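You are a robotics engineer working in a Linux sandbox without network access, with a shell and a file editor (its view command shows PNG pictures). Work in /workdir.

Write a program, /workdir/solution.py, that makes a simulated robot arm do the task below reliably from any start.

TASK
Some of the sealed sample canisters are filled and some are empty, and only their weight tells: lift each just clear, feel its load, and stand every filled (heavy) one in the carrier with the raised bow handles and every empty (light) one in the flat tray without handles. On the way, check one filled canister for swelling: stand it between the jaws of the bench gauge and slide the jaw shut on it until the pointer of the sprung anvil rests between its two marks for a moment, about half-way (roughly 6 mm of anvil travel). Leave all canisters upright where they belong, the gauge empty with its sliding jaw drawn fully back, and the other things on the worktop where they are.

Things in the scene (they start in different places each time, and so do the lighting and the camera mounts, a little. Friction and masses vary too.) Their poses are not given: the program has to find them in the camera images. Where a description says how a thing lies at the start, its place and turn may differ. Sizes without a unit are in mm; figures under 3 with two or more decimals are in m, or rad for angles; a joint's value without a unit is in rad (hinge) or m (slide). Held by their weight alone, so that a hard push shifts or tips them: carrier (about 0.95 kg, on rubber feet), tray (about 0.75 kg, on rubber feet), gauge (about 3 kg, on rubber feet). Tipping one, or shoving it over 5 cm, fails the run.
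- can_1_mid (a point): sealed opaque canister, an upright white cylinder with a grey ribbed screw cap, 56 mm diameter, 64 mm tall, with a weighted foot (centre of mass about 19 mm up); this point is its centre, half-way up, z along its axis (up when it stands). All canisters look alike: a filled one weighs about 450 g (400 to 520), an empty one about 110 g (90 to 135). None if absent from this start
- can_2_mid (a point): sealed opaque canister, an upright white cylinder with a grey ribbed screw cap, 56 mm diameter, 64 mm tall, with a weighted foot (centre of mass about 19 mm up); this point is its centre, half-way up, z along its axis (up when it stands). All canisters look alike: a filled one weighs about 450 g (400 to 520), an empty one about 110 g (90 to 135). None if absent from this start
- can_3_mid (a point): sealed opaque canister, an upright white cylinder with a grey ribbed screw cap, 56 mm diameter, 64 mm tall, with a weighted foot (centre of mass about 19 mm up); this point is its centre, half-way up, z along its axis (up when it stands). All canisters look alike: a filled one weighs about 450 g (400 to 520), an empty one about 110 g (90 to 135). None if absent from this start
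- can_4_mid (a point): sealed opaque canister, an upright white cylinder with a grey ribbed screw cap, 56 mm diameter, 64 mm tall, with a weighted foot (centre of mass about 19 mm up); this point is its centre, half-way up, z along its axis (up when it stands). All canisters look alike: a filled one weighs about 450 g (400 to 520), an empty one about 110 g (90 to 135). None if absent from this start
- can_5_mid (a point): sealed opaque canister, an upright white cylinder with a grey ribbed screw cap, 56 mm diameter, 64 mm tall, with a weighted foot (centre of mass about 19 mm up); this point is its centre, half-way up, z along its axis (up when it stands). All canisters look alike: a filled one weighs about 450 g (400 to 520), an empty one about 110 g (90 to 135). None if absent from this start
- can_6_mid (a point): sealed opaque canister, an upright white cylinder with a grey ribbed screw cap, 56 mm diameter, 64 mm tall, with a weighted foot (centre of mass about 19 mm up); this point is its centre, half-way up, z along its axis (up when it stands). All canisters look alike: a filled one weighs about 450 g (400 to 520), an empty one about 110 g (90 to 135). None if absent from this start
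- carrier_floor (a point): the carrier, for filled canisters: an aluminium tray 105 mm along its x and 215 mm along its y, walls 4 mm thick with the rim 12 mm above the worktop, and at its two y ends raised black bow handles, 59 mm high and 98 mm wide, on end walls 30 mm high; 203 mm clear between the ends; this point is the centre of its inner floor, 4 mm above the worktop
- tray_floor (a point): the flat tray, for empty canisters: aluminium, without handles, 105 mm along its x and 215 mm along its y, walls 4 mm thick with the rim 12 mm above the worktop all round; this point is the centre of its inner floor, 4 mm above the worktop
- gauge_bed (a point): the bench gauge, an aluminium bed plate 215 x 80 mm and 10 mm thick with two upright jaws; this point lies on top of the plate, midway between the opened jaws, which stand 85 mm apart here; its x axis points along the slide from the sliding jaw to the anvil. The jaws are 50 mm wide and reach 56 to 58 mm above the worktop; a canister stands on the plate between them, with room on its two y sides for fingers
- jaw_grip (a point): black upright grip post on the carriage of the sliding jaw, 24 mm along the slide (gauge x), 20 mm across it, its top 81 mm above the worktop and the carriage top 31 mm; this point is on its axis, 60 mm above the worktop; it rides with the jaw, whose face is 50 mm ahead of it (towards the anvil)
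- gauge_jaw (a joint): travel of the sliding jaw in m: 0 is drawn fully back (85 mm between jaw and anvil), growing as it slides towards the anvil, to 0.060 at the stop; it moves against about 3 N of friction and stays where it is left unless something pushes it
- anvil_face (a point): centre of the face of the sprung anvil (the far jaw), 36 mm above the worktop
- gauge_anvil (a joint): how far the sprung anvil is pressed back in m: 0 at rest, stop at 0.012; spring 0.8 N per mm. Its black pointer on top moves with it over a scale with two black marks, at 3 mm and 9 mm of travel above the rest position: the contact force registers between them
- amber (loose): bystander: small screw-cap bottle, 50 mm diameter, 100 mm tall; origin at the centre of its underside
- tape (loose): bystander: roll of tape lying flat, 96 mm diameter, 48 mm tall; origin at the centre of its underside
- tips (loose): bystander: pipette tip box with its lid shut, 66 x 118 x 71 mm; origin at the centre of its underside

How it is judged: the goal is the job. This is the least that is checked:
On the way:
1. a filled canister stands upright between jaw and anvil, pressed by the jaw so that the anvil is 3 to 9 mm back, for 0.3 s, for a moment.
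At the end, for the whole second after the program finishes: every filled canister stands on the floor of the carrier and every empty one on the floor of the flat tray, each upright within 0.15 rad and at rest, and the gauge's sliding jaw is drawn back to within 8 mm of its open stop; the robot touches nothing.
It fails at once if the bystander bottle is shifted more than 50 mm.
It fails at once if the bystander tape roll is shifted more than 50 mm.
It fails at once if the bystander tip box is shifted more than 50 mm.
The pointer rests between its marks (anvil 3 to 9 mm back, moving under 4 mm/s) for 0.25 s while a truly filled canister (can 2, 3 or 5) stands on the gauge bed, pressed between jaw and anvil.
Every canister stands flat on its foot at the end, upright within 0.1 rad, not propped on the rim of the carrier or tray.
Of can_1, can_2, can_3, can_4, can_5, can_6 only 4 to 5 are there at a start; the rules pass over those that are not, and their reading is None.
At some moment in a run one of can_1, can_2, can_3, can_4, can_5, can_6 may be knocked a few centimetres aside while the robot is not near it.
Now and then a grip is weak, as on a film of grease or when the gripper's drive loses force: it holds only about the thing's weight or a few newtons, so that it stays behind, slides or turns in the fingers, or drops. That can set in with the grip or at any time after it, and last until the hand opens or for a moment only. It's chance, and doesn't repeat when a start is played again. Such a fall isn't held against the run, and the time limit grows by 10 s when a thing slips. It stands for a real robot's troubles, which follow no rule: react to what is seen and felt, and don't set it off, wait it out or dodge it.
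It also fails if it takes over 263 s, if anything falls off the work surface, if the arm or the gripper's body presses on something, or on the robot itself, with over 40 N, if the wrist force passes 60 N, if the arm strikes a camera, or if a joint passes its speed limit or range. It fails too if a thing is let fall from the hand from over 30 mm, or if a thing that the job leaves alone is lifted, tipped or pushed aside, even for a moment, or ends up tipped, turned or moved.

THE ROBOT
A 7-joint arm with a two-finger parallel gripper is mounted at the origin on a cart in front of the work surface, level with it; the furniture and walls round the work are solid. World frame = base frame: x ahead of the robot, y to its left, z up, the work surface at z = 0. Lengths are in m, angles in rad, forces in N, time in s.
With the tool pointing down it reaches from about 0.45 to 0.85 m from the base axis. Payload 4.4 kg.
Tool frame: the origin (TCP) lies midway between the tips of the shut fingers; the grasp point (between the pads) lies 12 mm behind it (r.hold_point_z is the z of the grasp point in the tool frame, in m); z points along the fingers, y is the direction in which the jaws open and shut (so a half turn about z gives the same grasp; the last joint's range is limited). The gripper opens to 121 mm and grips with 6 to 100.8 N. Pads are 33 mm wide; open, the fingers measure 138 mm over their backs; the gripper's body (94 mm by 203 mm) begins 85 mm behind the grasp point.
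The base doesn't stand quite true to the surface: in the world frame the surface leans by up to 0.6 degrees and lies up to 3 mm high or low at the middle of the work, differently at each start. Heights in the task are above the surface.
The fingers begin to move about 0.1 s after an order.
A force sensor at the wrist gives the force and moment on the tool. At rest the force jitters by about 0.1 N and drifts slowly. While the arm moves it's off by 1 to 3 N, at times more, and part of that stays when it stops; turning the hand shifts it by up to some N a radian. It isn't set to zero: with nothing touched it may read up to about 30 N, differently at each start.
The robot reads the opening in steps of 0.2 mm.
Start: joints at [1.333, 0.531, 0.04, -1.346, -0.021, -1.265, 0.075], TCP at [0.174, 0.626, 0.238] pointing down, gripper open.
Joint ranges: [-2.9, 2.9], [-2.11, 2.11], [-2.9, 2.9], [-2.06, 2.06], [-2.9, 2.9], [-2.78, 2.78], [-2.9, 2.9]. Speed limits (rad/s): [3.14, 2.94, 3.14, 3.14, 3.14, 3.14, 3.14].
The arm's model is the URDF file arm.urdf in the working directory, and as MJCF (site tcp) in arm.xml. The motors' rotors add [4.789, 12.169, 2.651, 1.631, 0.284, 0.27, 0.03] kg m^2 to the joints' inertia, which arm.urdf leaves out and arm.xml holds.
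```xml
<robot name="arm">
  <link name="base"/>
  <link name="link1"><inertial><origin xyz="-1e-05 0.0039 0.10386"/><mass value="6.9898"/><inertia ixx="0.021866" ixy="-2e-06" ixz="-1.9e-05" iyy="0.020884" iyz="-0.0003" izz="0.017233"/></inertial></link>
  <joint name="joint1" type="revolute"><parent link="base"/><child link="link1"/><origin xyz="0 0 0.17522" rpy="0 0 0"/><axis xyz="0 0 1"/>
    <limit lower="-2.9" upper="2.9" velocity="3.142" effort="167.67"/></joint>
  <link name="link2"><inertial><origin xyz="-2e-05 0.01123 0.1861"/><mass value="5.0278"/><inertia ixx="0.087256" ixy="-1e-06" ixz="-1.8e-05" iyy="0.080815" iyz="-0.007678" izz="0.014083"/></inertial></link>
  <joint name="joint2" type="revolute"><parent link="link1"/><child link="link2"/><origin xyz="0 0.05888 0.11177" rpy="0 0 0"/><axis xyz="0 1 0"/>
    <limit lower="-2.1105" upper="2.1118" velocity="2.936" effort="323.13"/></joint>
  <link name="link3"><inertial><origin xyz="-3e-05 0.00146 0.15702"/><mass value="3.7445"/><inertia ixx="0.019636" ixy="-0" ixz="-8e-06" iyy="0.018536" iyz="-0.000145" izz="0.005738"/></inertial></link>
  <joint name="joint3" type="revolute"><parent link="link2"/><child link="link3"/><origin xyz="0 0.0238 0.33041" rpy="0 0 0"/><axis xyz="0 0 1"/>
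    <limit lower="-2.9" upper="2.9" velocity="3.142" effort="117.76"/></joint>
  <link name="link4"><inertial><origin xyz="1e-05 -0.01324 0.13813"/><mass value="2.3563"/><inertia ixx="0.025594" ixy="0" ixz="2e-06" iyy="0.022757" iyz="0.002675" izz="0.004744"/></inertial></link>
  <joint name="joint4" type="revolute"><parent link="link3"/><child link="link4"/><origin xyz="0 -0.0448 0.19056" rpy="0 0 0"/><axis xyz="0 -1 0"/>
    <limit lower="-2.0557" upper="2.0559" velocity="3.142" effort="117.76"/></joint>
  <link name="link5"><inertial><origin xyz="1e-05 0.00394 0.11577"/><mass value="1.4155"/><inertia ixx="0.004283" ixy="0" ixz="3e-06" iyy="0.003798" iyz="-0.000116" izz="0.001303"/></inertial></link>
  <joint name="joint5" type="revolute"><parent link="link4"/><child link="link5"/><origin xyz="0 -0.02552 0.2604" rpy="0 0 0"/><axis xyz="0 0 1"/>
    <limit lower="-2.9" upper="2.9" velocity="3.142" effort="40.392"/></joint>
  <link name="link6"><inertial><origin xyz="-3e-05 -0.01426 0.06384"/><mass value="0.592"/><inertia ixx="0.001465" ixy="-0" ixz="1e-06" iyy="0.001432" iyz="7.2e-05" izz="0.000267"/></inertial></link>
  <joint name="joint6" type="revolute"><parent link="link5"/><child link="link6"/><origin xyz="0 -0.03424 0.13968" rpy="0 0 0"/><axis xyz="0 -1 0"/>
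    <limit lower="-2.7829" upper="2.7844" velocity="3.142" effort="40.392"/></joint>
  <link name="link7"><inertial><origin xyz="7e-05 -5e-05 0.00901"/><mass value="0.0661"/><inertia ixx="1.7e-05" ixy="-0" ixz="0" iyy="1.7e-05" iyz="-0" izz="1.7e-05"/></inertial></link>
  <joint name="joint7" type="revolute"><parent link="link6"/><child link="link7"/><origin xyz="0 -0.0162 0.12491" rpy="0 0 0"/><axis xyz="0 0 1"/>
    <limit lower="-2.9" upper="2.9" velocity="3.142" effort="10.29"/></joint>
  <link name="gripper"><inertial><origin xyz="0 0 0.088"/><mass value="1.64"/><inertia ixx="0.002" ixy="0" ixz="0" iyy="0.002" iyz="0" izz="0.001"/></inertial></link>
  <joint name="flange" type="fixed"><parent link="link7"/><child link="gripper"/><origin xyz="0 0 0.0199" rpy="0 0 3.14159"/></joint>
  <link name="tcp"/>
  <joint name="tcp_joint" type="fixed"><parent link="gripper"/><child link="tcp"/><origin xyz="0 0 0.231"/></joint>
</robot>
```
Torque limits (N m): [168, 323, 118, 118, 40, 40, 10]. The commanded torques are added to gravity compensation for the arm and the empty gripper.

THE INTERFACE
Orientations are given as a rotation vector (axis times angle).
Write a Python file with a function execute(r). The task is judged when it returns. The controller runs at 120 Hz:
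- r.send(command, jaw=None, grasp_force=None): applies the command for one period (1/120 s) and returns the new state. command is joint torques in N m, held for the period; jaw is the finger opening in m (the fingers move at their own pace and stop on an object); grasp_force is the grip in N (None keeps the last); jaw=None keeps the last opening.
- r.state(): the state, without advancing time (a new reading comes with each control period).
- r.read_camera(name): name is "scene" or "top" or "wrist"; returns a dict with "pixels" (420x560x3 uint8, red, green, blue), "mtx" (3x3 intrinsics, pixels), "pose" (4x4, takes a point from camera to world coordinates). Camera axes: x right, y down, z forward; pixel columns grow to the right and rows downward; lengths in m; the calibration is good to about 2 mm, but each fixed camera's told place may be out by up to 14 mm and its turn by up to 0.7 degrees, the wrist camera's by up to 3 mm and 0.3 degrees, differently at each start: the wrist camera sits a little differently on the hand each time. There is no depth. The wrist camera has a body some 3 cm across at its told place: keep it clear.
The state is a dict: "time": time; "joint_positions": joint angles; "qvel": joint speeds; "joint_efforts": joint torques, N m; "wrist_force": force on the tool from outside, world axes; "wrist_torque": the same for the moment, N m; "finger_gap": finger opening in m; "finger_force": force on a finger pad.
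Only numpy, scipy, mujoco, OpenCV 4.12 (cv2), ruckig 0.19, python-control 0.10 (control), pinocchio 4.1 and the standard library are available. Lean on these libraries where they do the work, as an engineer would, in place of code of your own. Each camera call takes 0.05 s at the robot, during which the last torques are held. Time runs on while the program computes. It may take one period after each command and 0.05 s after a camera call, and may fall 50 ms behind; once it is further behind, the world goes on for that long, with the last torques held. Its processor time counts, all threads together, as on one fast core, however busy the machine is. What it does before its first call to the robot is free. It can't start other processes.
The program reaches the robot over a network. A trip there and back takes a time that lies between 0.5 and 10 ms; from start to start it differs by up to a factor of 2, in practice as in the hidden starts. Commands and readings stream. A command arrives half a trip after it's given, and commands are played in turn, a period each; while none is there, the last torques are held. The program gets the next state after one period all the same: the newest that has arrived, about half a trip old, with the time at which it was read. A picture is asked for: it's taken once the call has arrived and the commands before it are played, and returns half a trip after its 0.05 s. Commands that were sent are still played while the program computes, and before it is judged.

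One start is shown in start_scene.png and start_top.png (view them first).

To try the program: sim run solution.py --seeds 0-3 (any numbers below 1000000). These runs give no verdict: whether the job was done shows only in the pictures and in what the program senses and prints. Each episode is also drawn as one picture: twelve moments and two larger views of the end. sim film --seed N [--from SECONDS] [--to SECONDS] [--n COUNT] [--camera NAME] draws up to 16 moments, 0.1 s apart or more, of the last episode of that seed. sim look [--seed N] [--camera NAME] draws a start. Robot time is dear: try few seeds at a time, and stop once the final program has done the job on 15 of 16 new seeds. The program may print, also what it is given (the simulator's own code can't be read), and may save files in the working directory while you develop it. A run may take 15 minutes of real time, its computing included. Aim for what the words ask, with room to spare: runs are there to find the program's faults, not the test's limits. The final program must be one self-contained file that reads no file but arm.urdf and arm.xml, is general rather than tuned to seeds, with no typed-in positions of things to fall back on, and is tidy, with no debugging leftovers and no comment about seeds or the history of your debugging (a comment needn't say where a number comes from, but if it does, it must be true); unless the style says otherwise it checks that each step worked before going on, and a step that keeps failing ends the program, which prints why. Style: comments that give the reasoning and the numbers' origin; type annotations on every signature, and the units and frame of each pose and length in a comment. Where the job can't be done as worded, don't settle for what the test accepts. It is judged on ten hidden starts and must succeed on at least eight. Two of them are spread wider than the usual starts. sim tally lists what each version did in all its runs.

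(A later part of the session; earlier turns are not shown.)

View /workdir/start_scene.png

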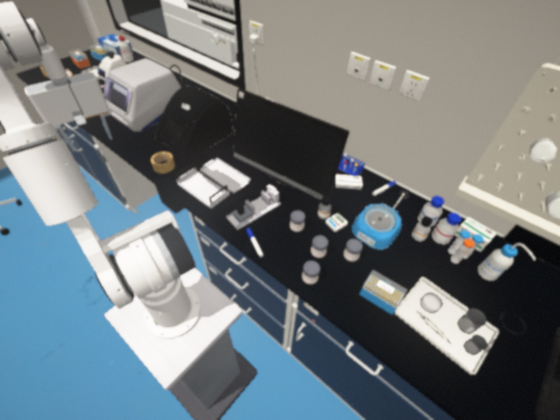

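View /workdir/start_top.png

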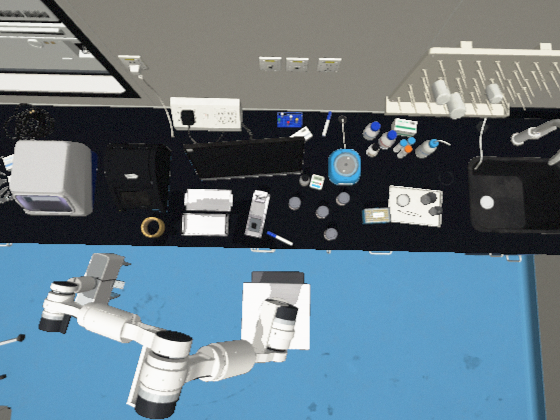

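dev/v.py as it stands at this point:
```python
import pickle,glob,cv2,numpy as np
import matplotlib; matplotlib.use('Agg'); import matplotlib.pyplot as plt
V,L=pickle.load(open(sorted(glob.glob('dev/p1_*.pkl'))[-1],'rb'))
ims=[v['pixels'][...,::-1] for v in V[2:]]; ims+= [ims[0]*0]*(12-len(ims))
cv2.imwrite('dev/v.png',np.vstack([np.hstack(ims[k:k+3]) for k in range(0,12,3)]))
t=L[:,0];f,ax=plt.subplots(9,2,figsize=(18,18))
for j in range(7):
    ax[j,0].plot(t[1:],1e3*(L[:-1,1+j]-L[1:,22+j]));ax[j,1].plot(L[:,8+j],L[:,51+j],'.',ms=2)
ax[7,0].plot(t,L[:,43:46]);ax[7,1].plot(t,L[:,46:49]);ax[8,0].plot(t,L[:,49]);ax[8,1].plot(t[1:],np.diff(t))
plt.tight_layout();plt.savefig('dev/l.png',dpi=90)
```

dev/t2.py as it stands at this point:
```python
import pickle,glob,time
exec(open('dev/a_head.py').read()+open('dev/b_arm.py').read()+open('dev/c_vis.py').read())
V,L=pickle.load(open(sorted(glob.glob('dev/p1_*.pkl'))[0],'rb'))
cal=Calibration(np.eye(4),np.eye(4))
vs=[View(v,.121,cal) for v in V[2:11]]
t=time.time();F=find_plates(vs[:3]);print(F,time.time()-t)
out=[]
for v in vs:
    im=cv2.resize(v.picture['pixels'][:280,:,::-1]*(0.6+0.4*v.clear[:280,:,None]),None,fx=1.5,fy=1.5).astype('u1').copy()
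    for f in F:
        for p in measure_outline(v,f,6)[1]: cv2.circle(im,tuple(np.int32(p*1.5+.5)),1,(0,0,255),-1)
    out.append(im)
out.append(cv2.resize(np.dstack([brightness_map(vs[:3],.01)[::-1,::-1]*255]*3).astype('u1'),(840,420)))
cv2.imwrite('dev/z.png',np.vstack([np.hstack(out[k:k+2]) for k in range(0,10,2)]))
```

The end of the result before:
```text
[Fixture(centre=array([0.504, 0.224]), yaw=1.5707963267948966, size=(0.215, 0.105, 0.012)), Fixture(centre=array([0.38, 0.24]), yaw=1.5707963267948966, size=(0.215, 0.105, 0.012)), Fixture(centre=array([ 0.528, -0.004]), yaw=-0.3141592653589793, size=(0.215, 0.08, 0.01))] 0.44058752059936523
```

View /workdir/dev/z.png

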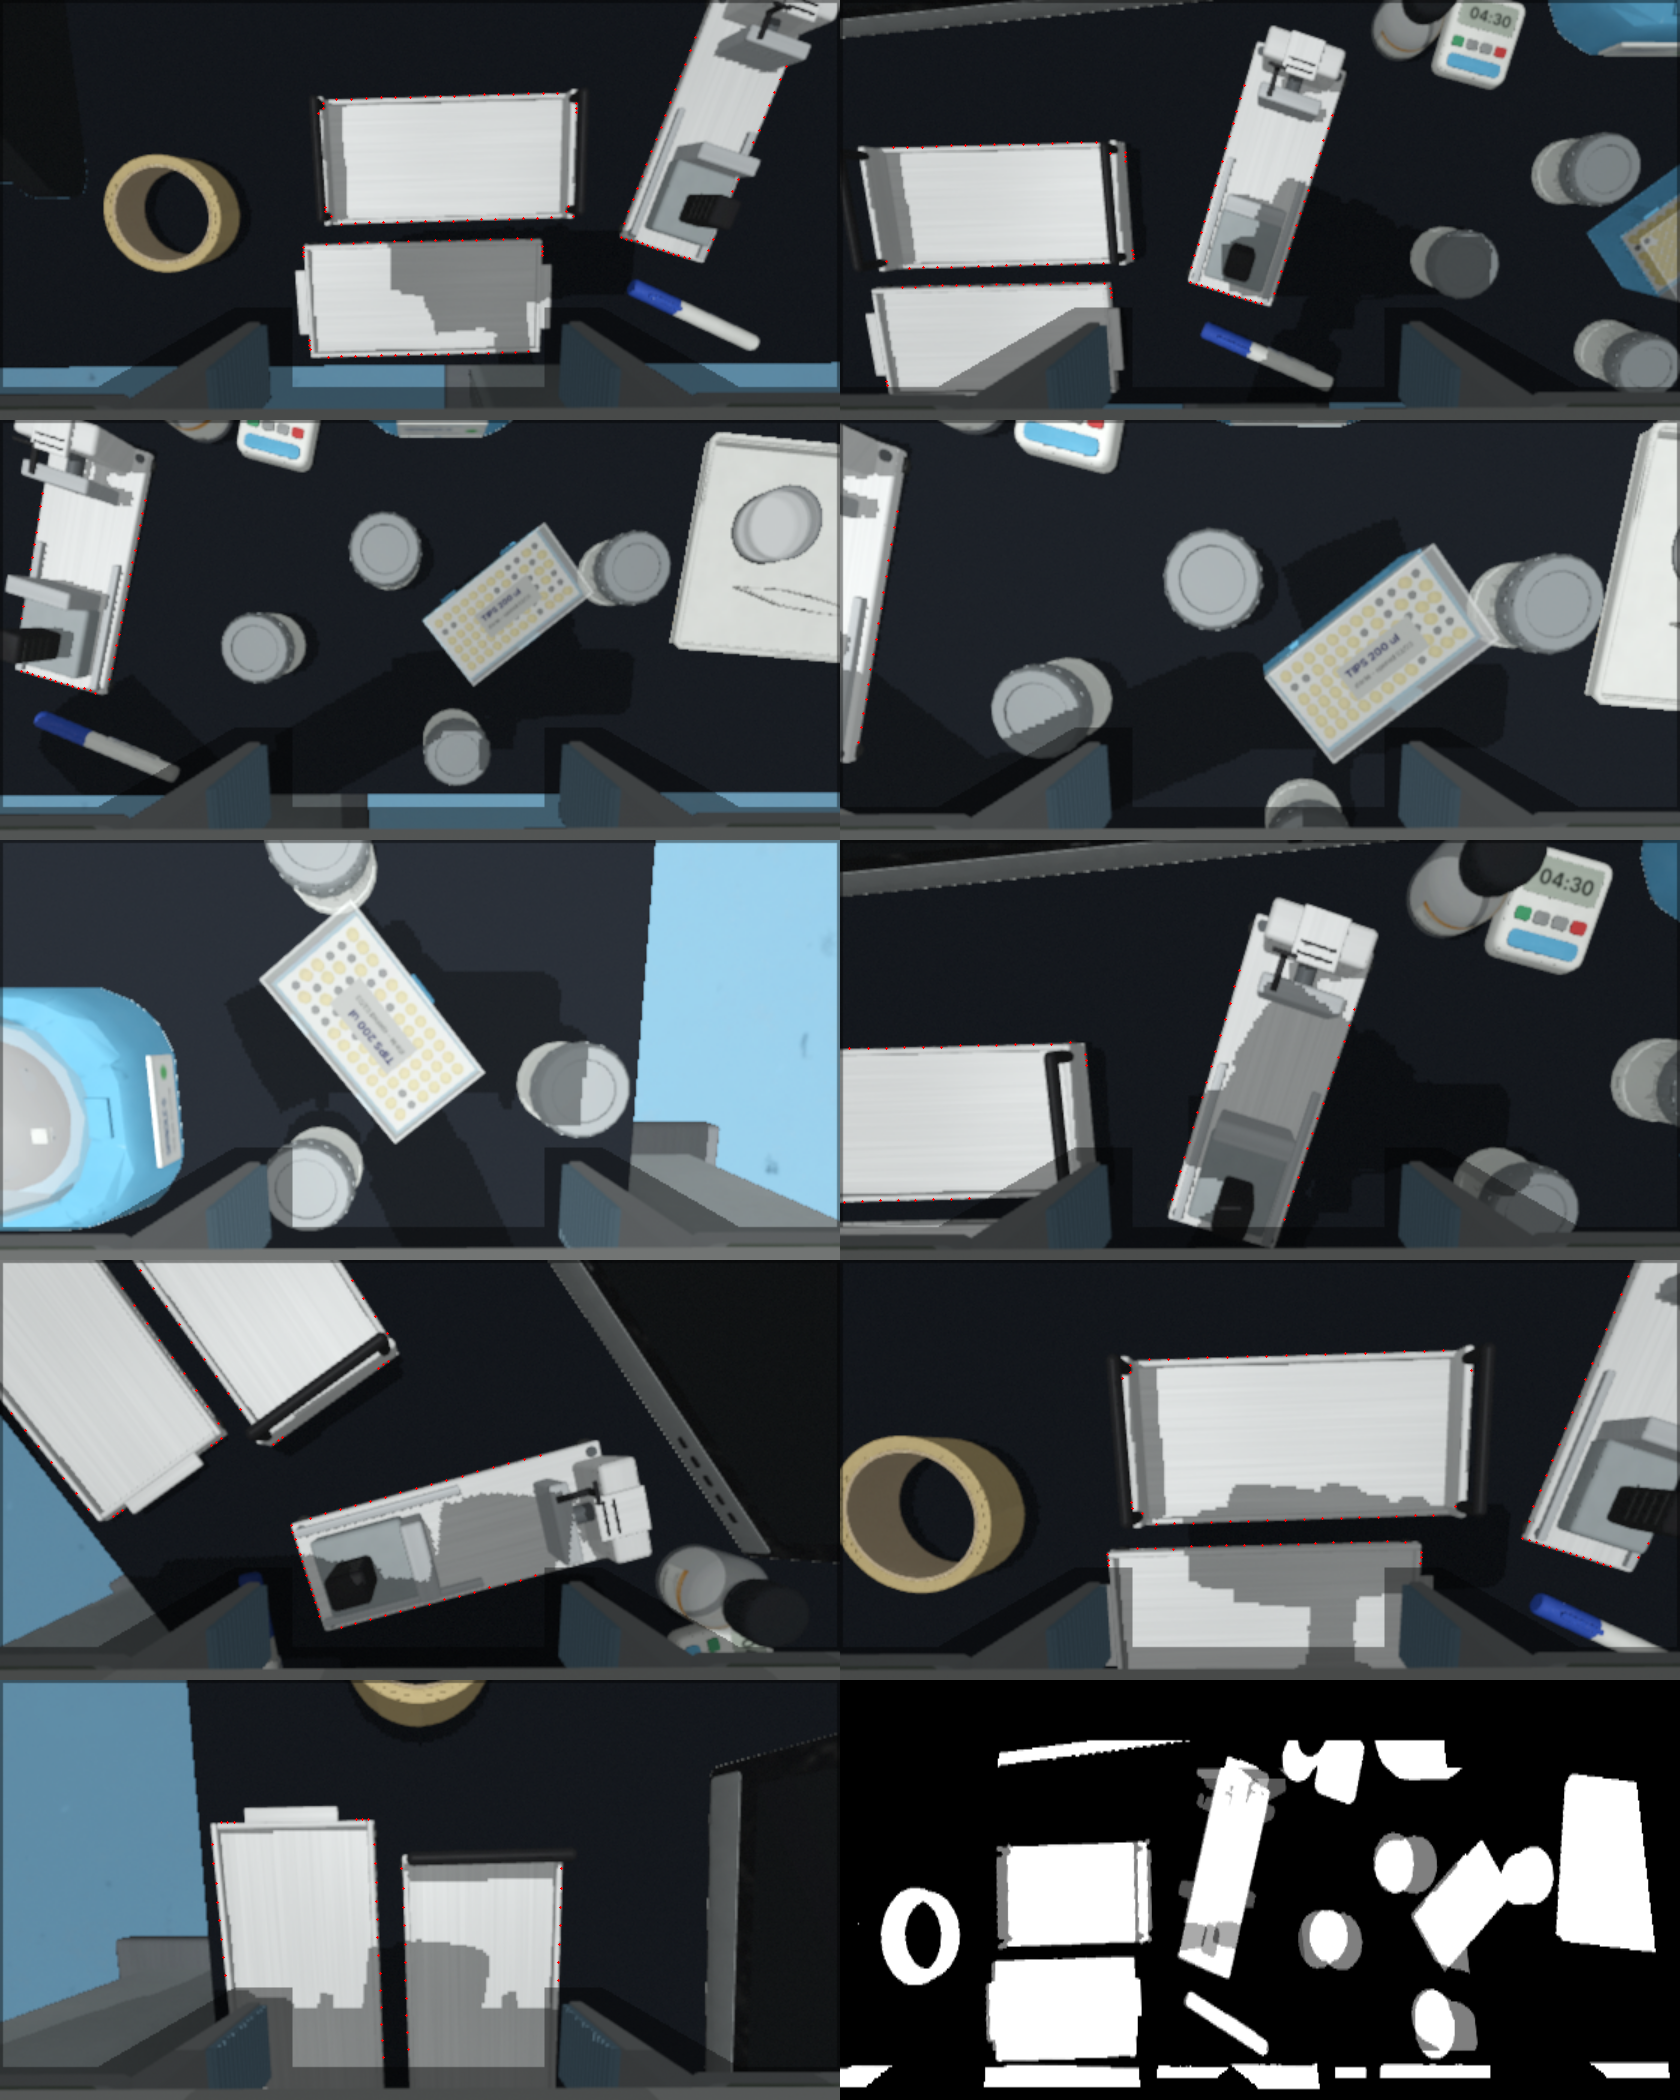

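```bash
cd /workdir; sim run dev/p2.py --seeds 4-6; cat > dev/v.py <<'E'
import pickle,glob,cv2,numpy as np
import matplotlib; matplotlib.use('Agg'); import matplotlib.pyplot as plt
cols=[]
f,ax=plt.subplots(5,3,figsize=(18,12))
for k,fn in enumerate(sorted(glob.glob('dev/p2_*.pkl'))):
    V,L=pickle.load(open(fn,'rb'))
    cols.append(np.vstack([v['pixels'][:272,:,::-1] for v,g in V]))
    t=L[:,0];e=1e3*(L[:,1:8]-L[:,15:22]);ax[0,k].plot(t,e[:,:4]);ax[1,k].plot(t,e[:,4:]);ax[2,k].plot(t,L[:,43:46]);ax[3,k].plot(t,L[:,29:36])
    a=np.diff(L[:,30],2);b=np.diff(L[:,37],2);ax[4,k].plot([np.corrcoef(a[:-6],b[s:len(b)-6+s])[0,1] for s in range(6)])
cv2.imwrite('dev/v.png',np.hstack(cols));plt.tight_layout();plt.savefig('dev/l.png',dpi=80)
E
python dev/v.py
```

View /workdir/dev/v.png

View /workdir/dev/l.png

```text
seed 4: ran (14.03 s, 0.23 s of it while the program computed)
  peaks (forces smoothed over 0.04 s; joint_speed as a share of its limit): {'wrist_N': 1.78, 'joint_speed': 0.54}
  printed:
    [Fixture(centre=array([0.54 , 0.328]), yaw=1.5707963267948966, size=(0.215, 0.105, 0.012)), Fixture(centre=array([0.42 , 0.352]), yaw=1.5707963267948966, size=(0.215, 0.105, 0.012)), Fixture(centre=array([0.524, 0.132]), yaw=0.2617993877991494, size=(0.215, 0.08, 0.01))]
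seed 5: ran (13.78 s, 0.19 s of it while the program computed)
  peaks (forces smoothed over 0.04 s; joint_speed as a share of its limit): {'wrist_N': 1.78, 'joint_speed': 0.54}
  printed:
    [Fixture(centre=array([0.54, 0.26]), yaw=1.5184364492350666, size=(0.215, 0.105, 0.012)), Fixture(centre=array([0.416, 0.264]), yaw=1.5184364492350666, size=(0.215, 0.105, 0.012)), Fixture(centre=array([0.544, 0.056]), yaw=0.2617993877991494, size=(0.215, 0.08, 0.01))]
seed 6: ran (13.96 s, 0.28 s of it while the program computed)
  peaks (forces smoothed over 0.04 s; joint_speed as a share of its limit): {'wrist_N': 1.79, 'joint_speed': 0.54}
  printed:
    [Fixture(centre=array([0.4  , 0.268]), yaw=1.6231562043547265, size=(0.215, 0.105, 0.012)), Fixture(centre=array([0.528, 0.252]), yaw=1.5707963267948966, size=(0.215, 0.105, 0.012)), Fixture(centre=array([ 0.512, -0.04 ]), yaw=0.0, size=(0.215, 0.08, 0.01))]
seed 4 drawn, picture: /workdir/pics/film_6_4.png
seed 5 drawn, picture: /workdir/pics/film_6_5.png
seed 6 drawn, picture: /workdir/pics/film_6_6.png
3 run
```

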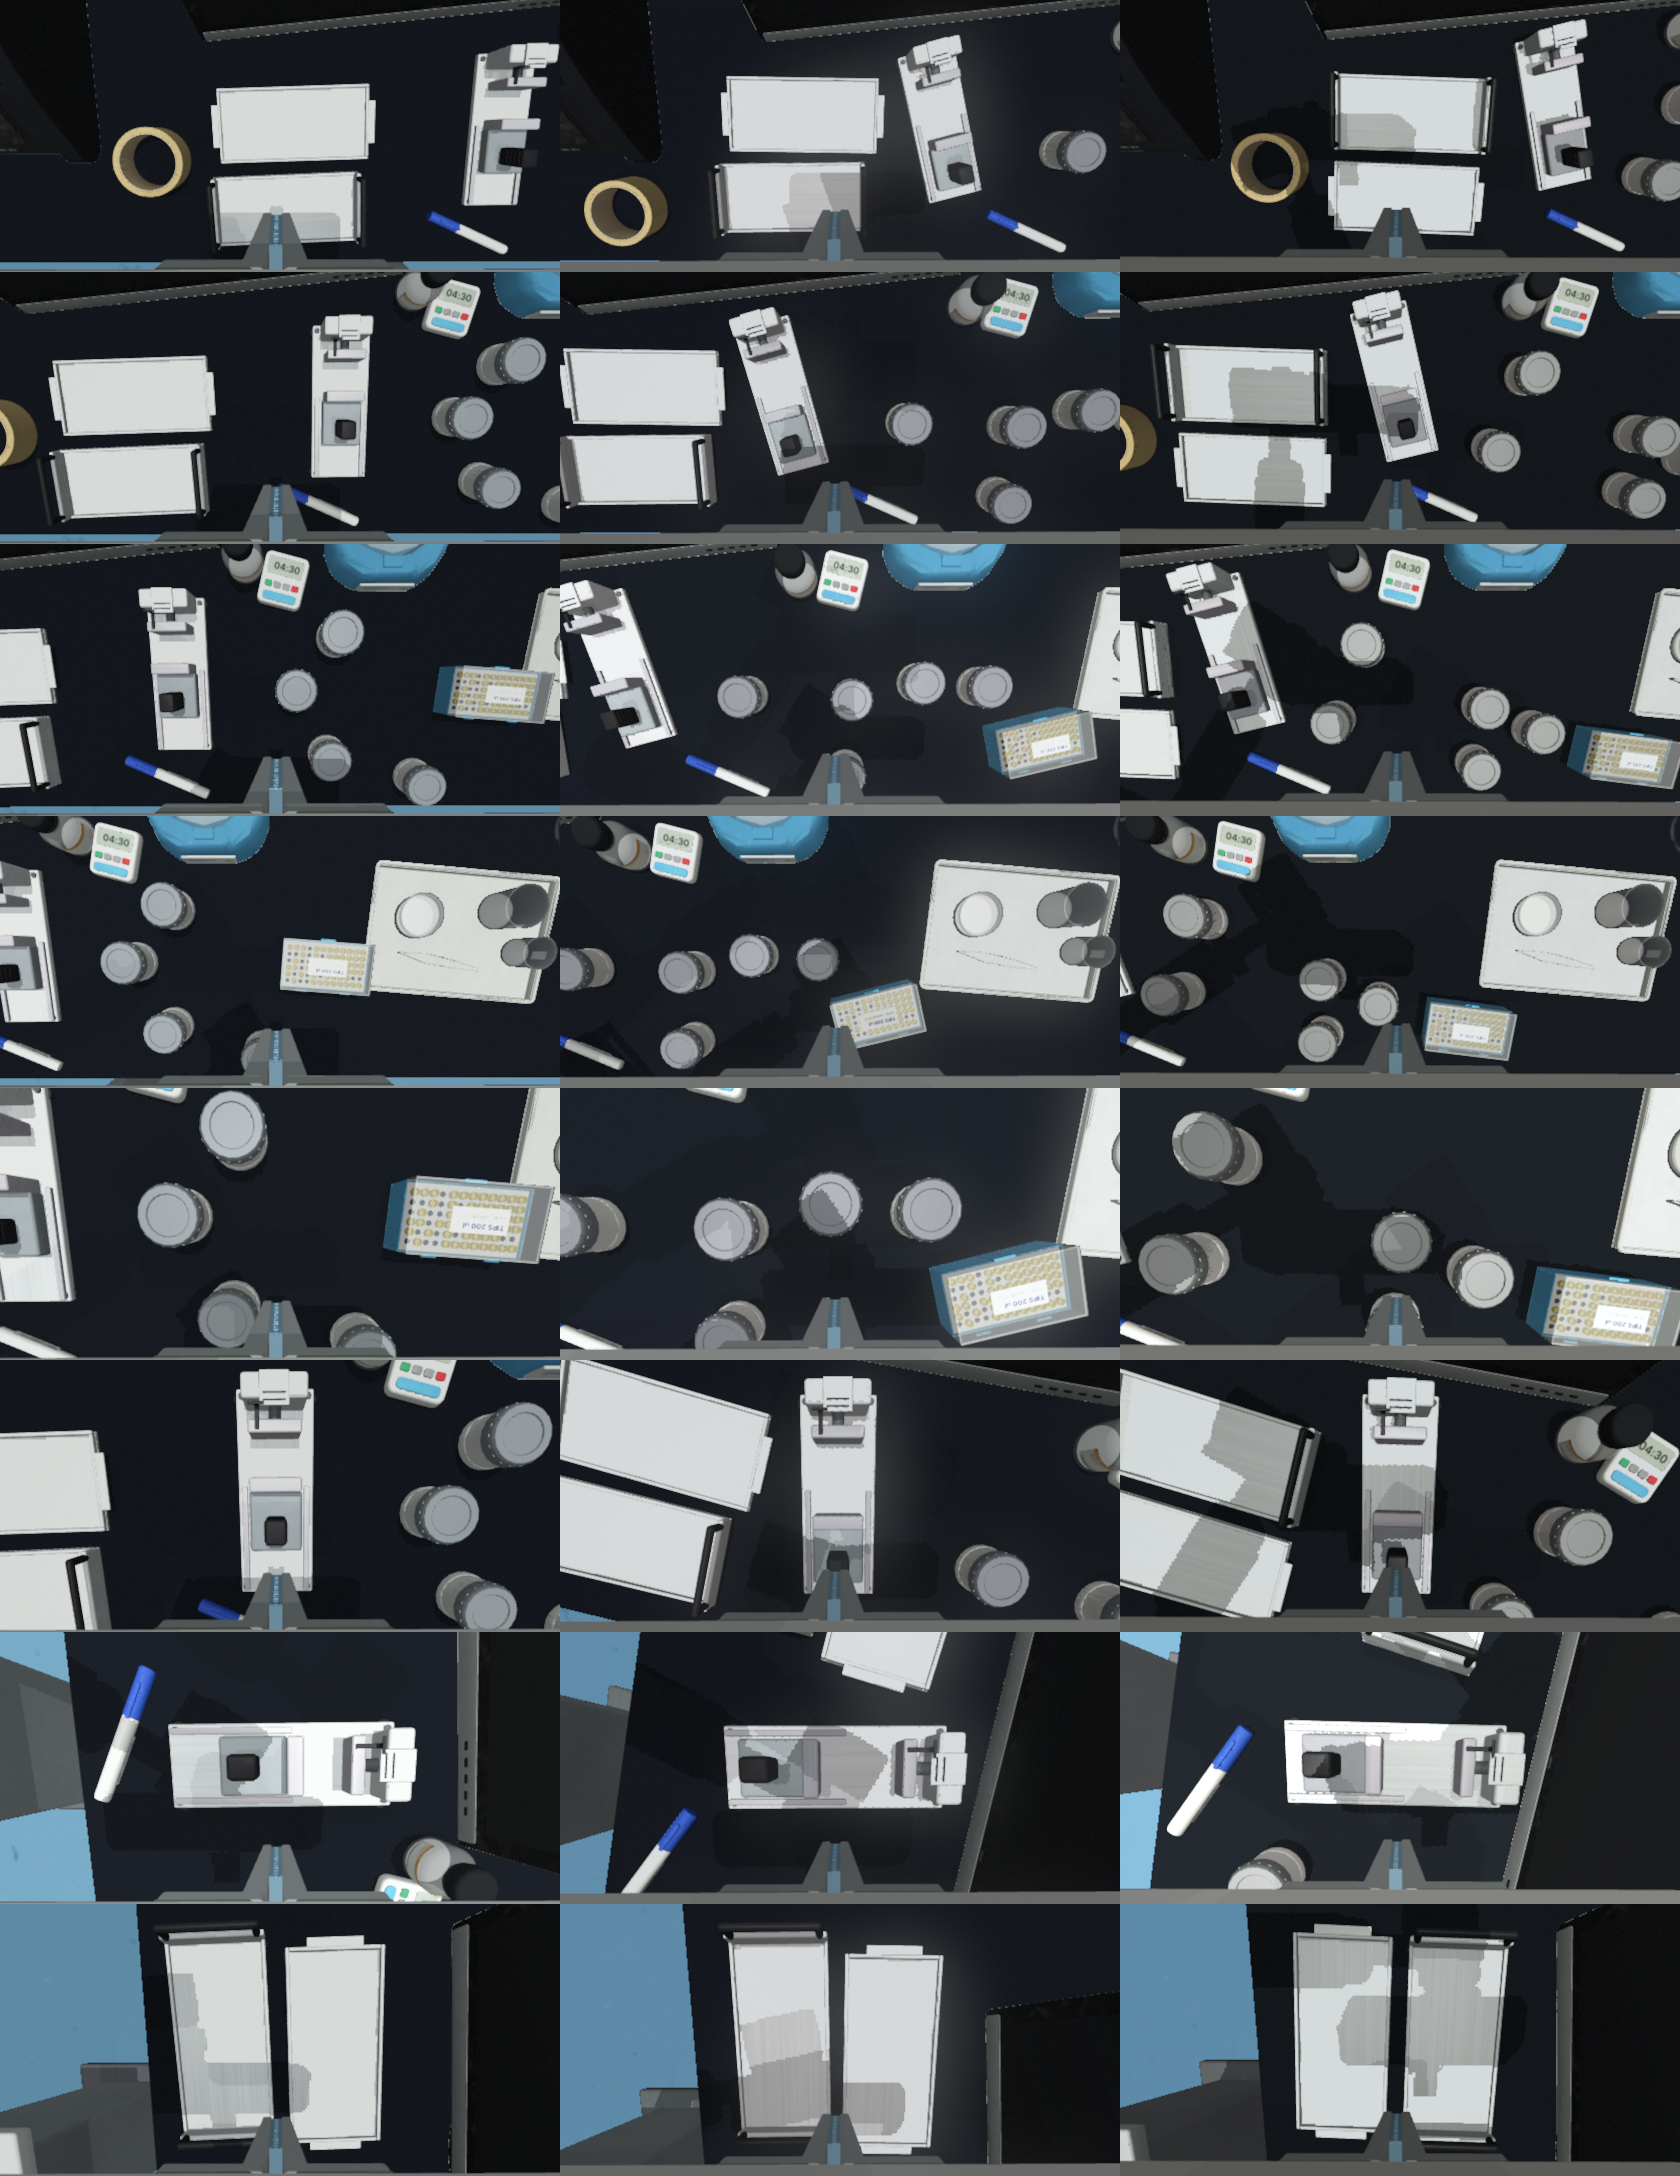

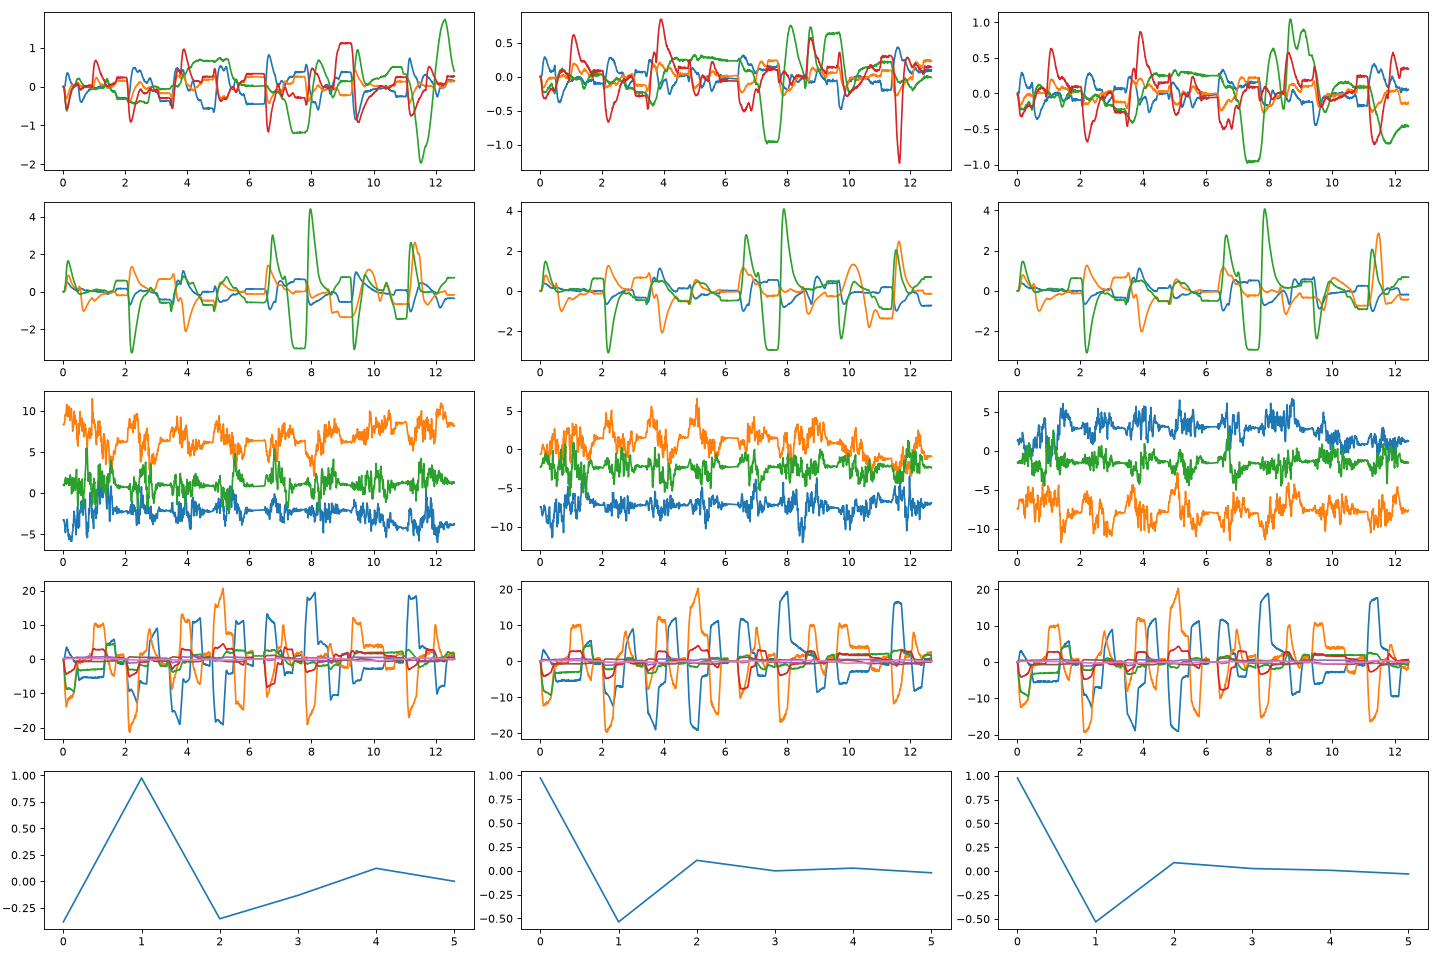

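```bash
cd /workdir; cat >> dev/c_vis.py <<'E'


def fit_fixtures(views: Sequence[View], fixtures: Sequence[Fixture], calibration: Calibration) -> float:
    """Fit the fixtures' poses and the calibration, in place, to the outlines in views taken at
    different places and headings. Returns the median misfit in pixels."""
    # Spreads, half the stated tolerances: mount shift (m), mount turn, worktop height (m), its lean.
    spread = np.array([0.0015] * 3 + [0.003] * 3 + [0.0015] + [0.005] * 2)
    middle = rigid([0.5, 0.0, 0.0], [0, 0, 0])  # the lean is taken about the middle of the work

    def unpack(x: Array) -> tuple[Calibration, list[Fixture]]:
        errors = x[:9] * spread
        bench = middle @ rigid([0, 0, errors[6]], [*errors[7:], 0]) @ np.linalg.inv(middle)
        return (Calibration(rigid(errors[:3], errors[3:6]), bench),
                [Fixture(pose[:2], pose[2], old.size) for pose, old in zip(x[9:].reshape(-1, 3), fixtures)])

    def misfit(x: Array, edges: list[list[tuple[Array, Array, Array]]]) -> Array:
        trial, placed = unpack(x)
        parts = [0.7 * x[:9]]  # one spread weighs as much as 0.7 pixel
        for view, outlines in zip(views, edges):
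            points = np.vstack([fixture.to_bench(edge[0]) for fixture, edge in zip(placed, outlines)])
            pixels, normals = (np.vstack([edge[k] for edge in outlines]) for k in (1, 2))
            parts.append(np.sum((view.project(points, trial) - pixels) * normals, axis=1))
        return np.concatenate(parts)

    x = np.r_[np.zeros(9), np.ravel([[*fixture.centre, fixture.yaw] for fixture in fixtures])]
    for reach in (8.0, 3.0):
        edges = [[measure_outline(view, fixture, reach) for fixture in fixtures] for view in views]
        fit = least_squares(misfit, x, args=(edges,), loss="soft_l1", f_scale=0.5, x_scale="jac", max_nfev=12)
        x = fit.x
        fitted, placed = unpack(x)
        calibration.mount, calibration.bench = fitted.mount, fitted.bench
        for fixture, new in zip(fixtures, placed):
            fixture.centre, fixture.yaw = new.centre, float(new.yaw)
    return float(np.median(np.abs(fit.fun)))
E
cat > dev/t2.py <<'E'
import pickle,glob,time
exec(open('dev/a_head.py').read()+open('dev/b_arm.py').read()+open('dev/c_vis.py').read())
np.set_printoptions(precision=2,suppress=True,linewidth=150)
sets=[[(v,.121) for v in pickle.load(open(sorted(glob.glob('dev/p1_*.pkl'))[0],'rb'))[0][2:11]]]
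sets+=[pickle.load(open(f,'rb'))[0] for f in sorted(glob.glob('dev/p2_*.pkl'))]
rows=[]
for k,V in enumerate(sets):
    cal=Calibration(np.eye(4),np.eye(4));vs=[View(v,g,cal) for v,g in V]
    F=find_plates(vs[:3 if k==0 else 4]);t=time.time();print(fit_fixtures(vs,F,cal),time.time()-t)
    print(cal.mount[:3,3]*1e3,Rotation.from_matrix(cal.mount[:3,:3]).as_rotvec(degrees=True),(cal.bench@[.5,0,0,1])[2]*1e3,Rotation.from_matrix(cal.bench[:3,:3]).as_rotvec(degrees=True),[(f.centre*1e3,round(f.yaw,3)) for f in F])
    for f in F:
        R=[]
        for v in vs:
            p,px,n=measure_outline(v,f,3);e=np.sum((px-v.project(f.to_bench(p)))*n,1);end=np.abs(p[:,0])>.1
            R.append([np.median(e[m]) if m.any() else np.nan for m in (~end&(p[:,1]>0),~end&(p[:,1]<0),end&(p[:,0]>0),end&(p[:,0]<0))])
        print(np.array(R).T) if k==3 else 0
    g=F[2];col=[]
    for i in ([1,5,6] if k==0 else [1,5,6]):
        P=g.to_bench(grid((-.11,-.04),.00025,(920,320),.06));im=vs[i].sample(vs[i].colour,P).transpose(1,0,2)[::-1,:,::-1].astype('u1').copy()
        for x in range(-100,130,20): cv2.line(im,((x+110)*4,0),((x+110)*4,40),(0,150,0));cv2.putText(im,str(x),((x+110)*4,12),0,.4,(0,255,255))
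        cv2.putText(im,str(g.to_local(vs[i].pose()[:2,3])*1e3),(10,310),0,.5,(0,255,255))
        col.append(im)
    rows.append(np.vstack(col))
cv2.imwrite('dev/z.png',np.vstack([np.hstack(rows[:2]),np.hstack(rows[2:])]))
E
python dev/t2.py
```

View /workdir/dev/z.png

```text
0.12611646134226406 0.40926623344421387
[-0.69 -1.81  1.08] [0.03 0.23 0.06] 1.8898443680237451 [0.32 0.05 0.  ] [(array([506.19, 222.54]), 1.597), (array([381.99, 242.96]), 1.593), (array([529.09,  -6.66]), -0.304)]
0.13994430075987185 0.27550649642944336
[-0.39 -0.38  2.02] [0.09 0.1  0.04] 2.6615469336070476 [0.05 0.35 0.  ] [(array([402.45, 267.05]), 1.614), (array([527.77, 258.5 ]), 1.602), (array([516.54, -38.2 ]), 0.007)]
0.1547068089676616 0.3356776237487793
[0.18 0.19 0.56] [-0.01  0.1   0.14] 0.49019152547511596 [-0.27 -0.03  0.  ] [(array([539.53, 330.44]), 1.552), (array([418.15, 348.41]), 1.579), (array([523.55, 130.28]), 0.258)]
0.1730426675051494 0.29810404777526855
[-0.29  2.51 -0.35] [-0.    0.05 -0.16] -0.6007934586729942 [ 0.3 -0.1  0. ] [(array([538.73, 262.44]), 1.539), (array([414.5 , 269.88]), 1.529), (array([541.32,  54.92]), 0.238)]
[[ 0.07  0.04  0.23   nan   nan  0.08   nan  0.01]
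 [ 0.11  0.21  0.38   nan   nan -0.06 -0.06 -0.36]
 [-1.14  2.81   nan   nan   nan   nan   nan  0.25]
 [ 0.45 -0.41  0.17   nan   nan -0.1   0.   -1.88]]
[[ 0.08 -0.14 -0.05   nan   nan  0.01   nan -0.02]
 [-0.21 -0.25 -0.28   nan   nan  0.43   nan -0.  ]
 [ 0.01  0.26   nan   nan   nan   nan   nan  0.05]
 [ 0.25  0.06  0.22   nan   nan  0.08   nan  0.06]]
[[-1.59 -0.   -0.35   nan   nan -0.31 -0.12   nan]
 [-0.43  0.   -1.17  0.04 -0.78 -0.25 -0.14   nan]
 [  nan   nan   nan   nan   nan   nan   nan   nan]
 [ 0.11  0.07  0.06  0.09  0.15   nan -0.03   nan]]
```

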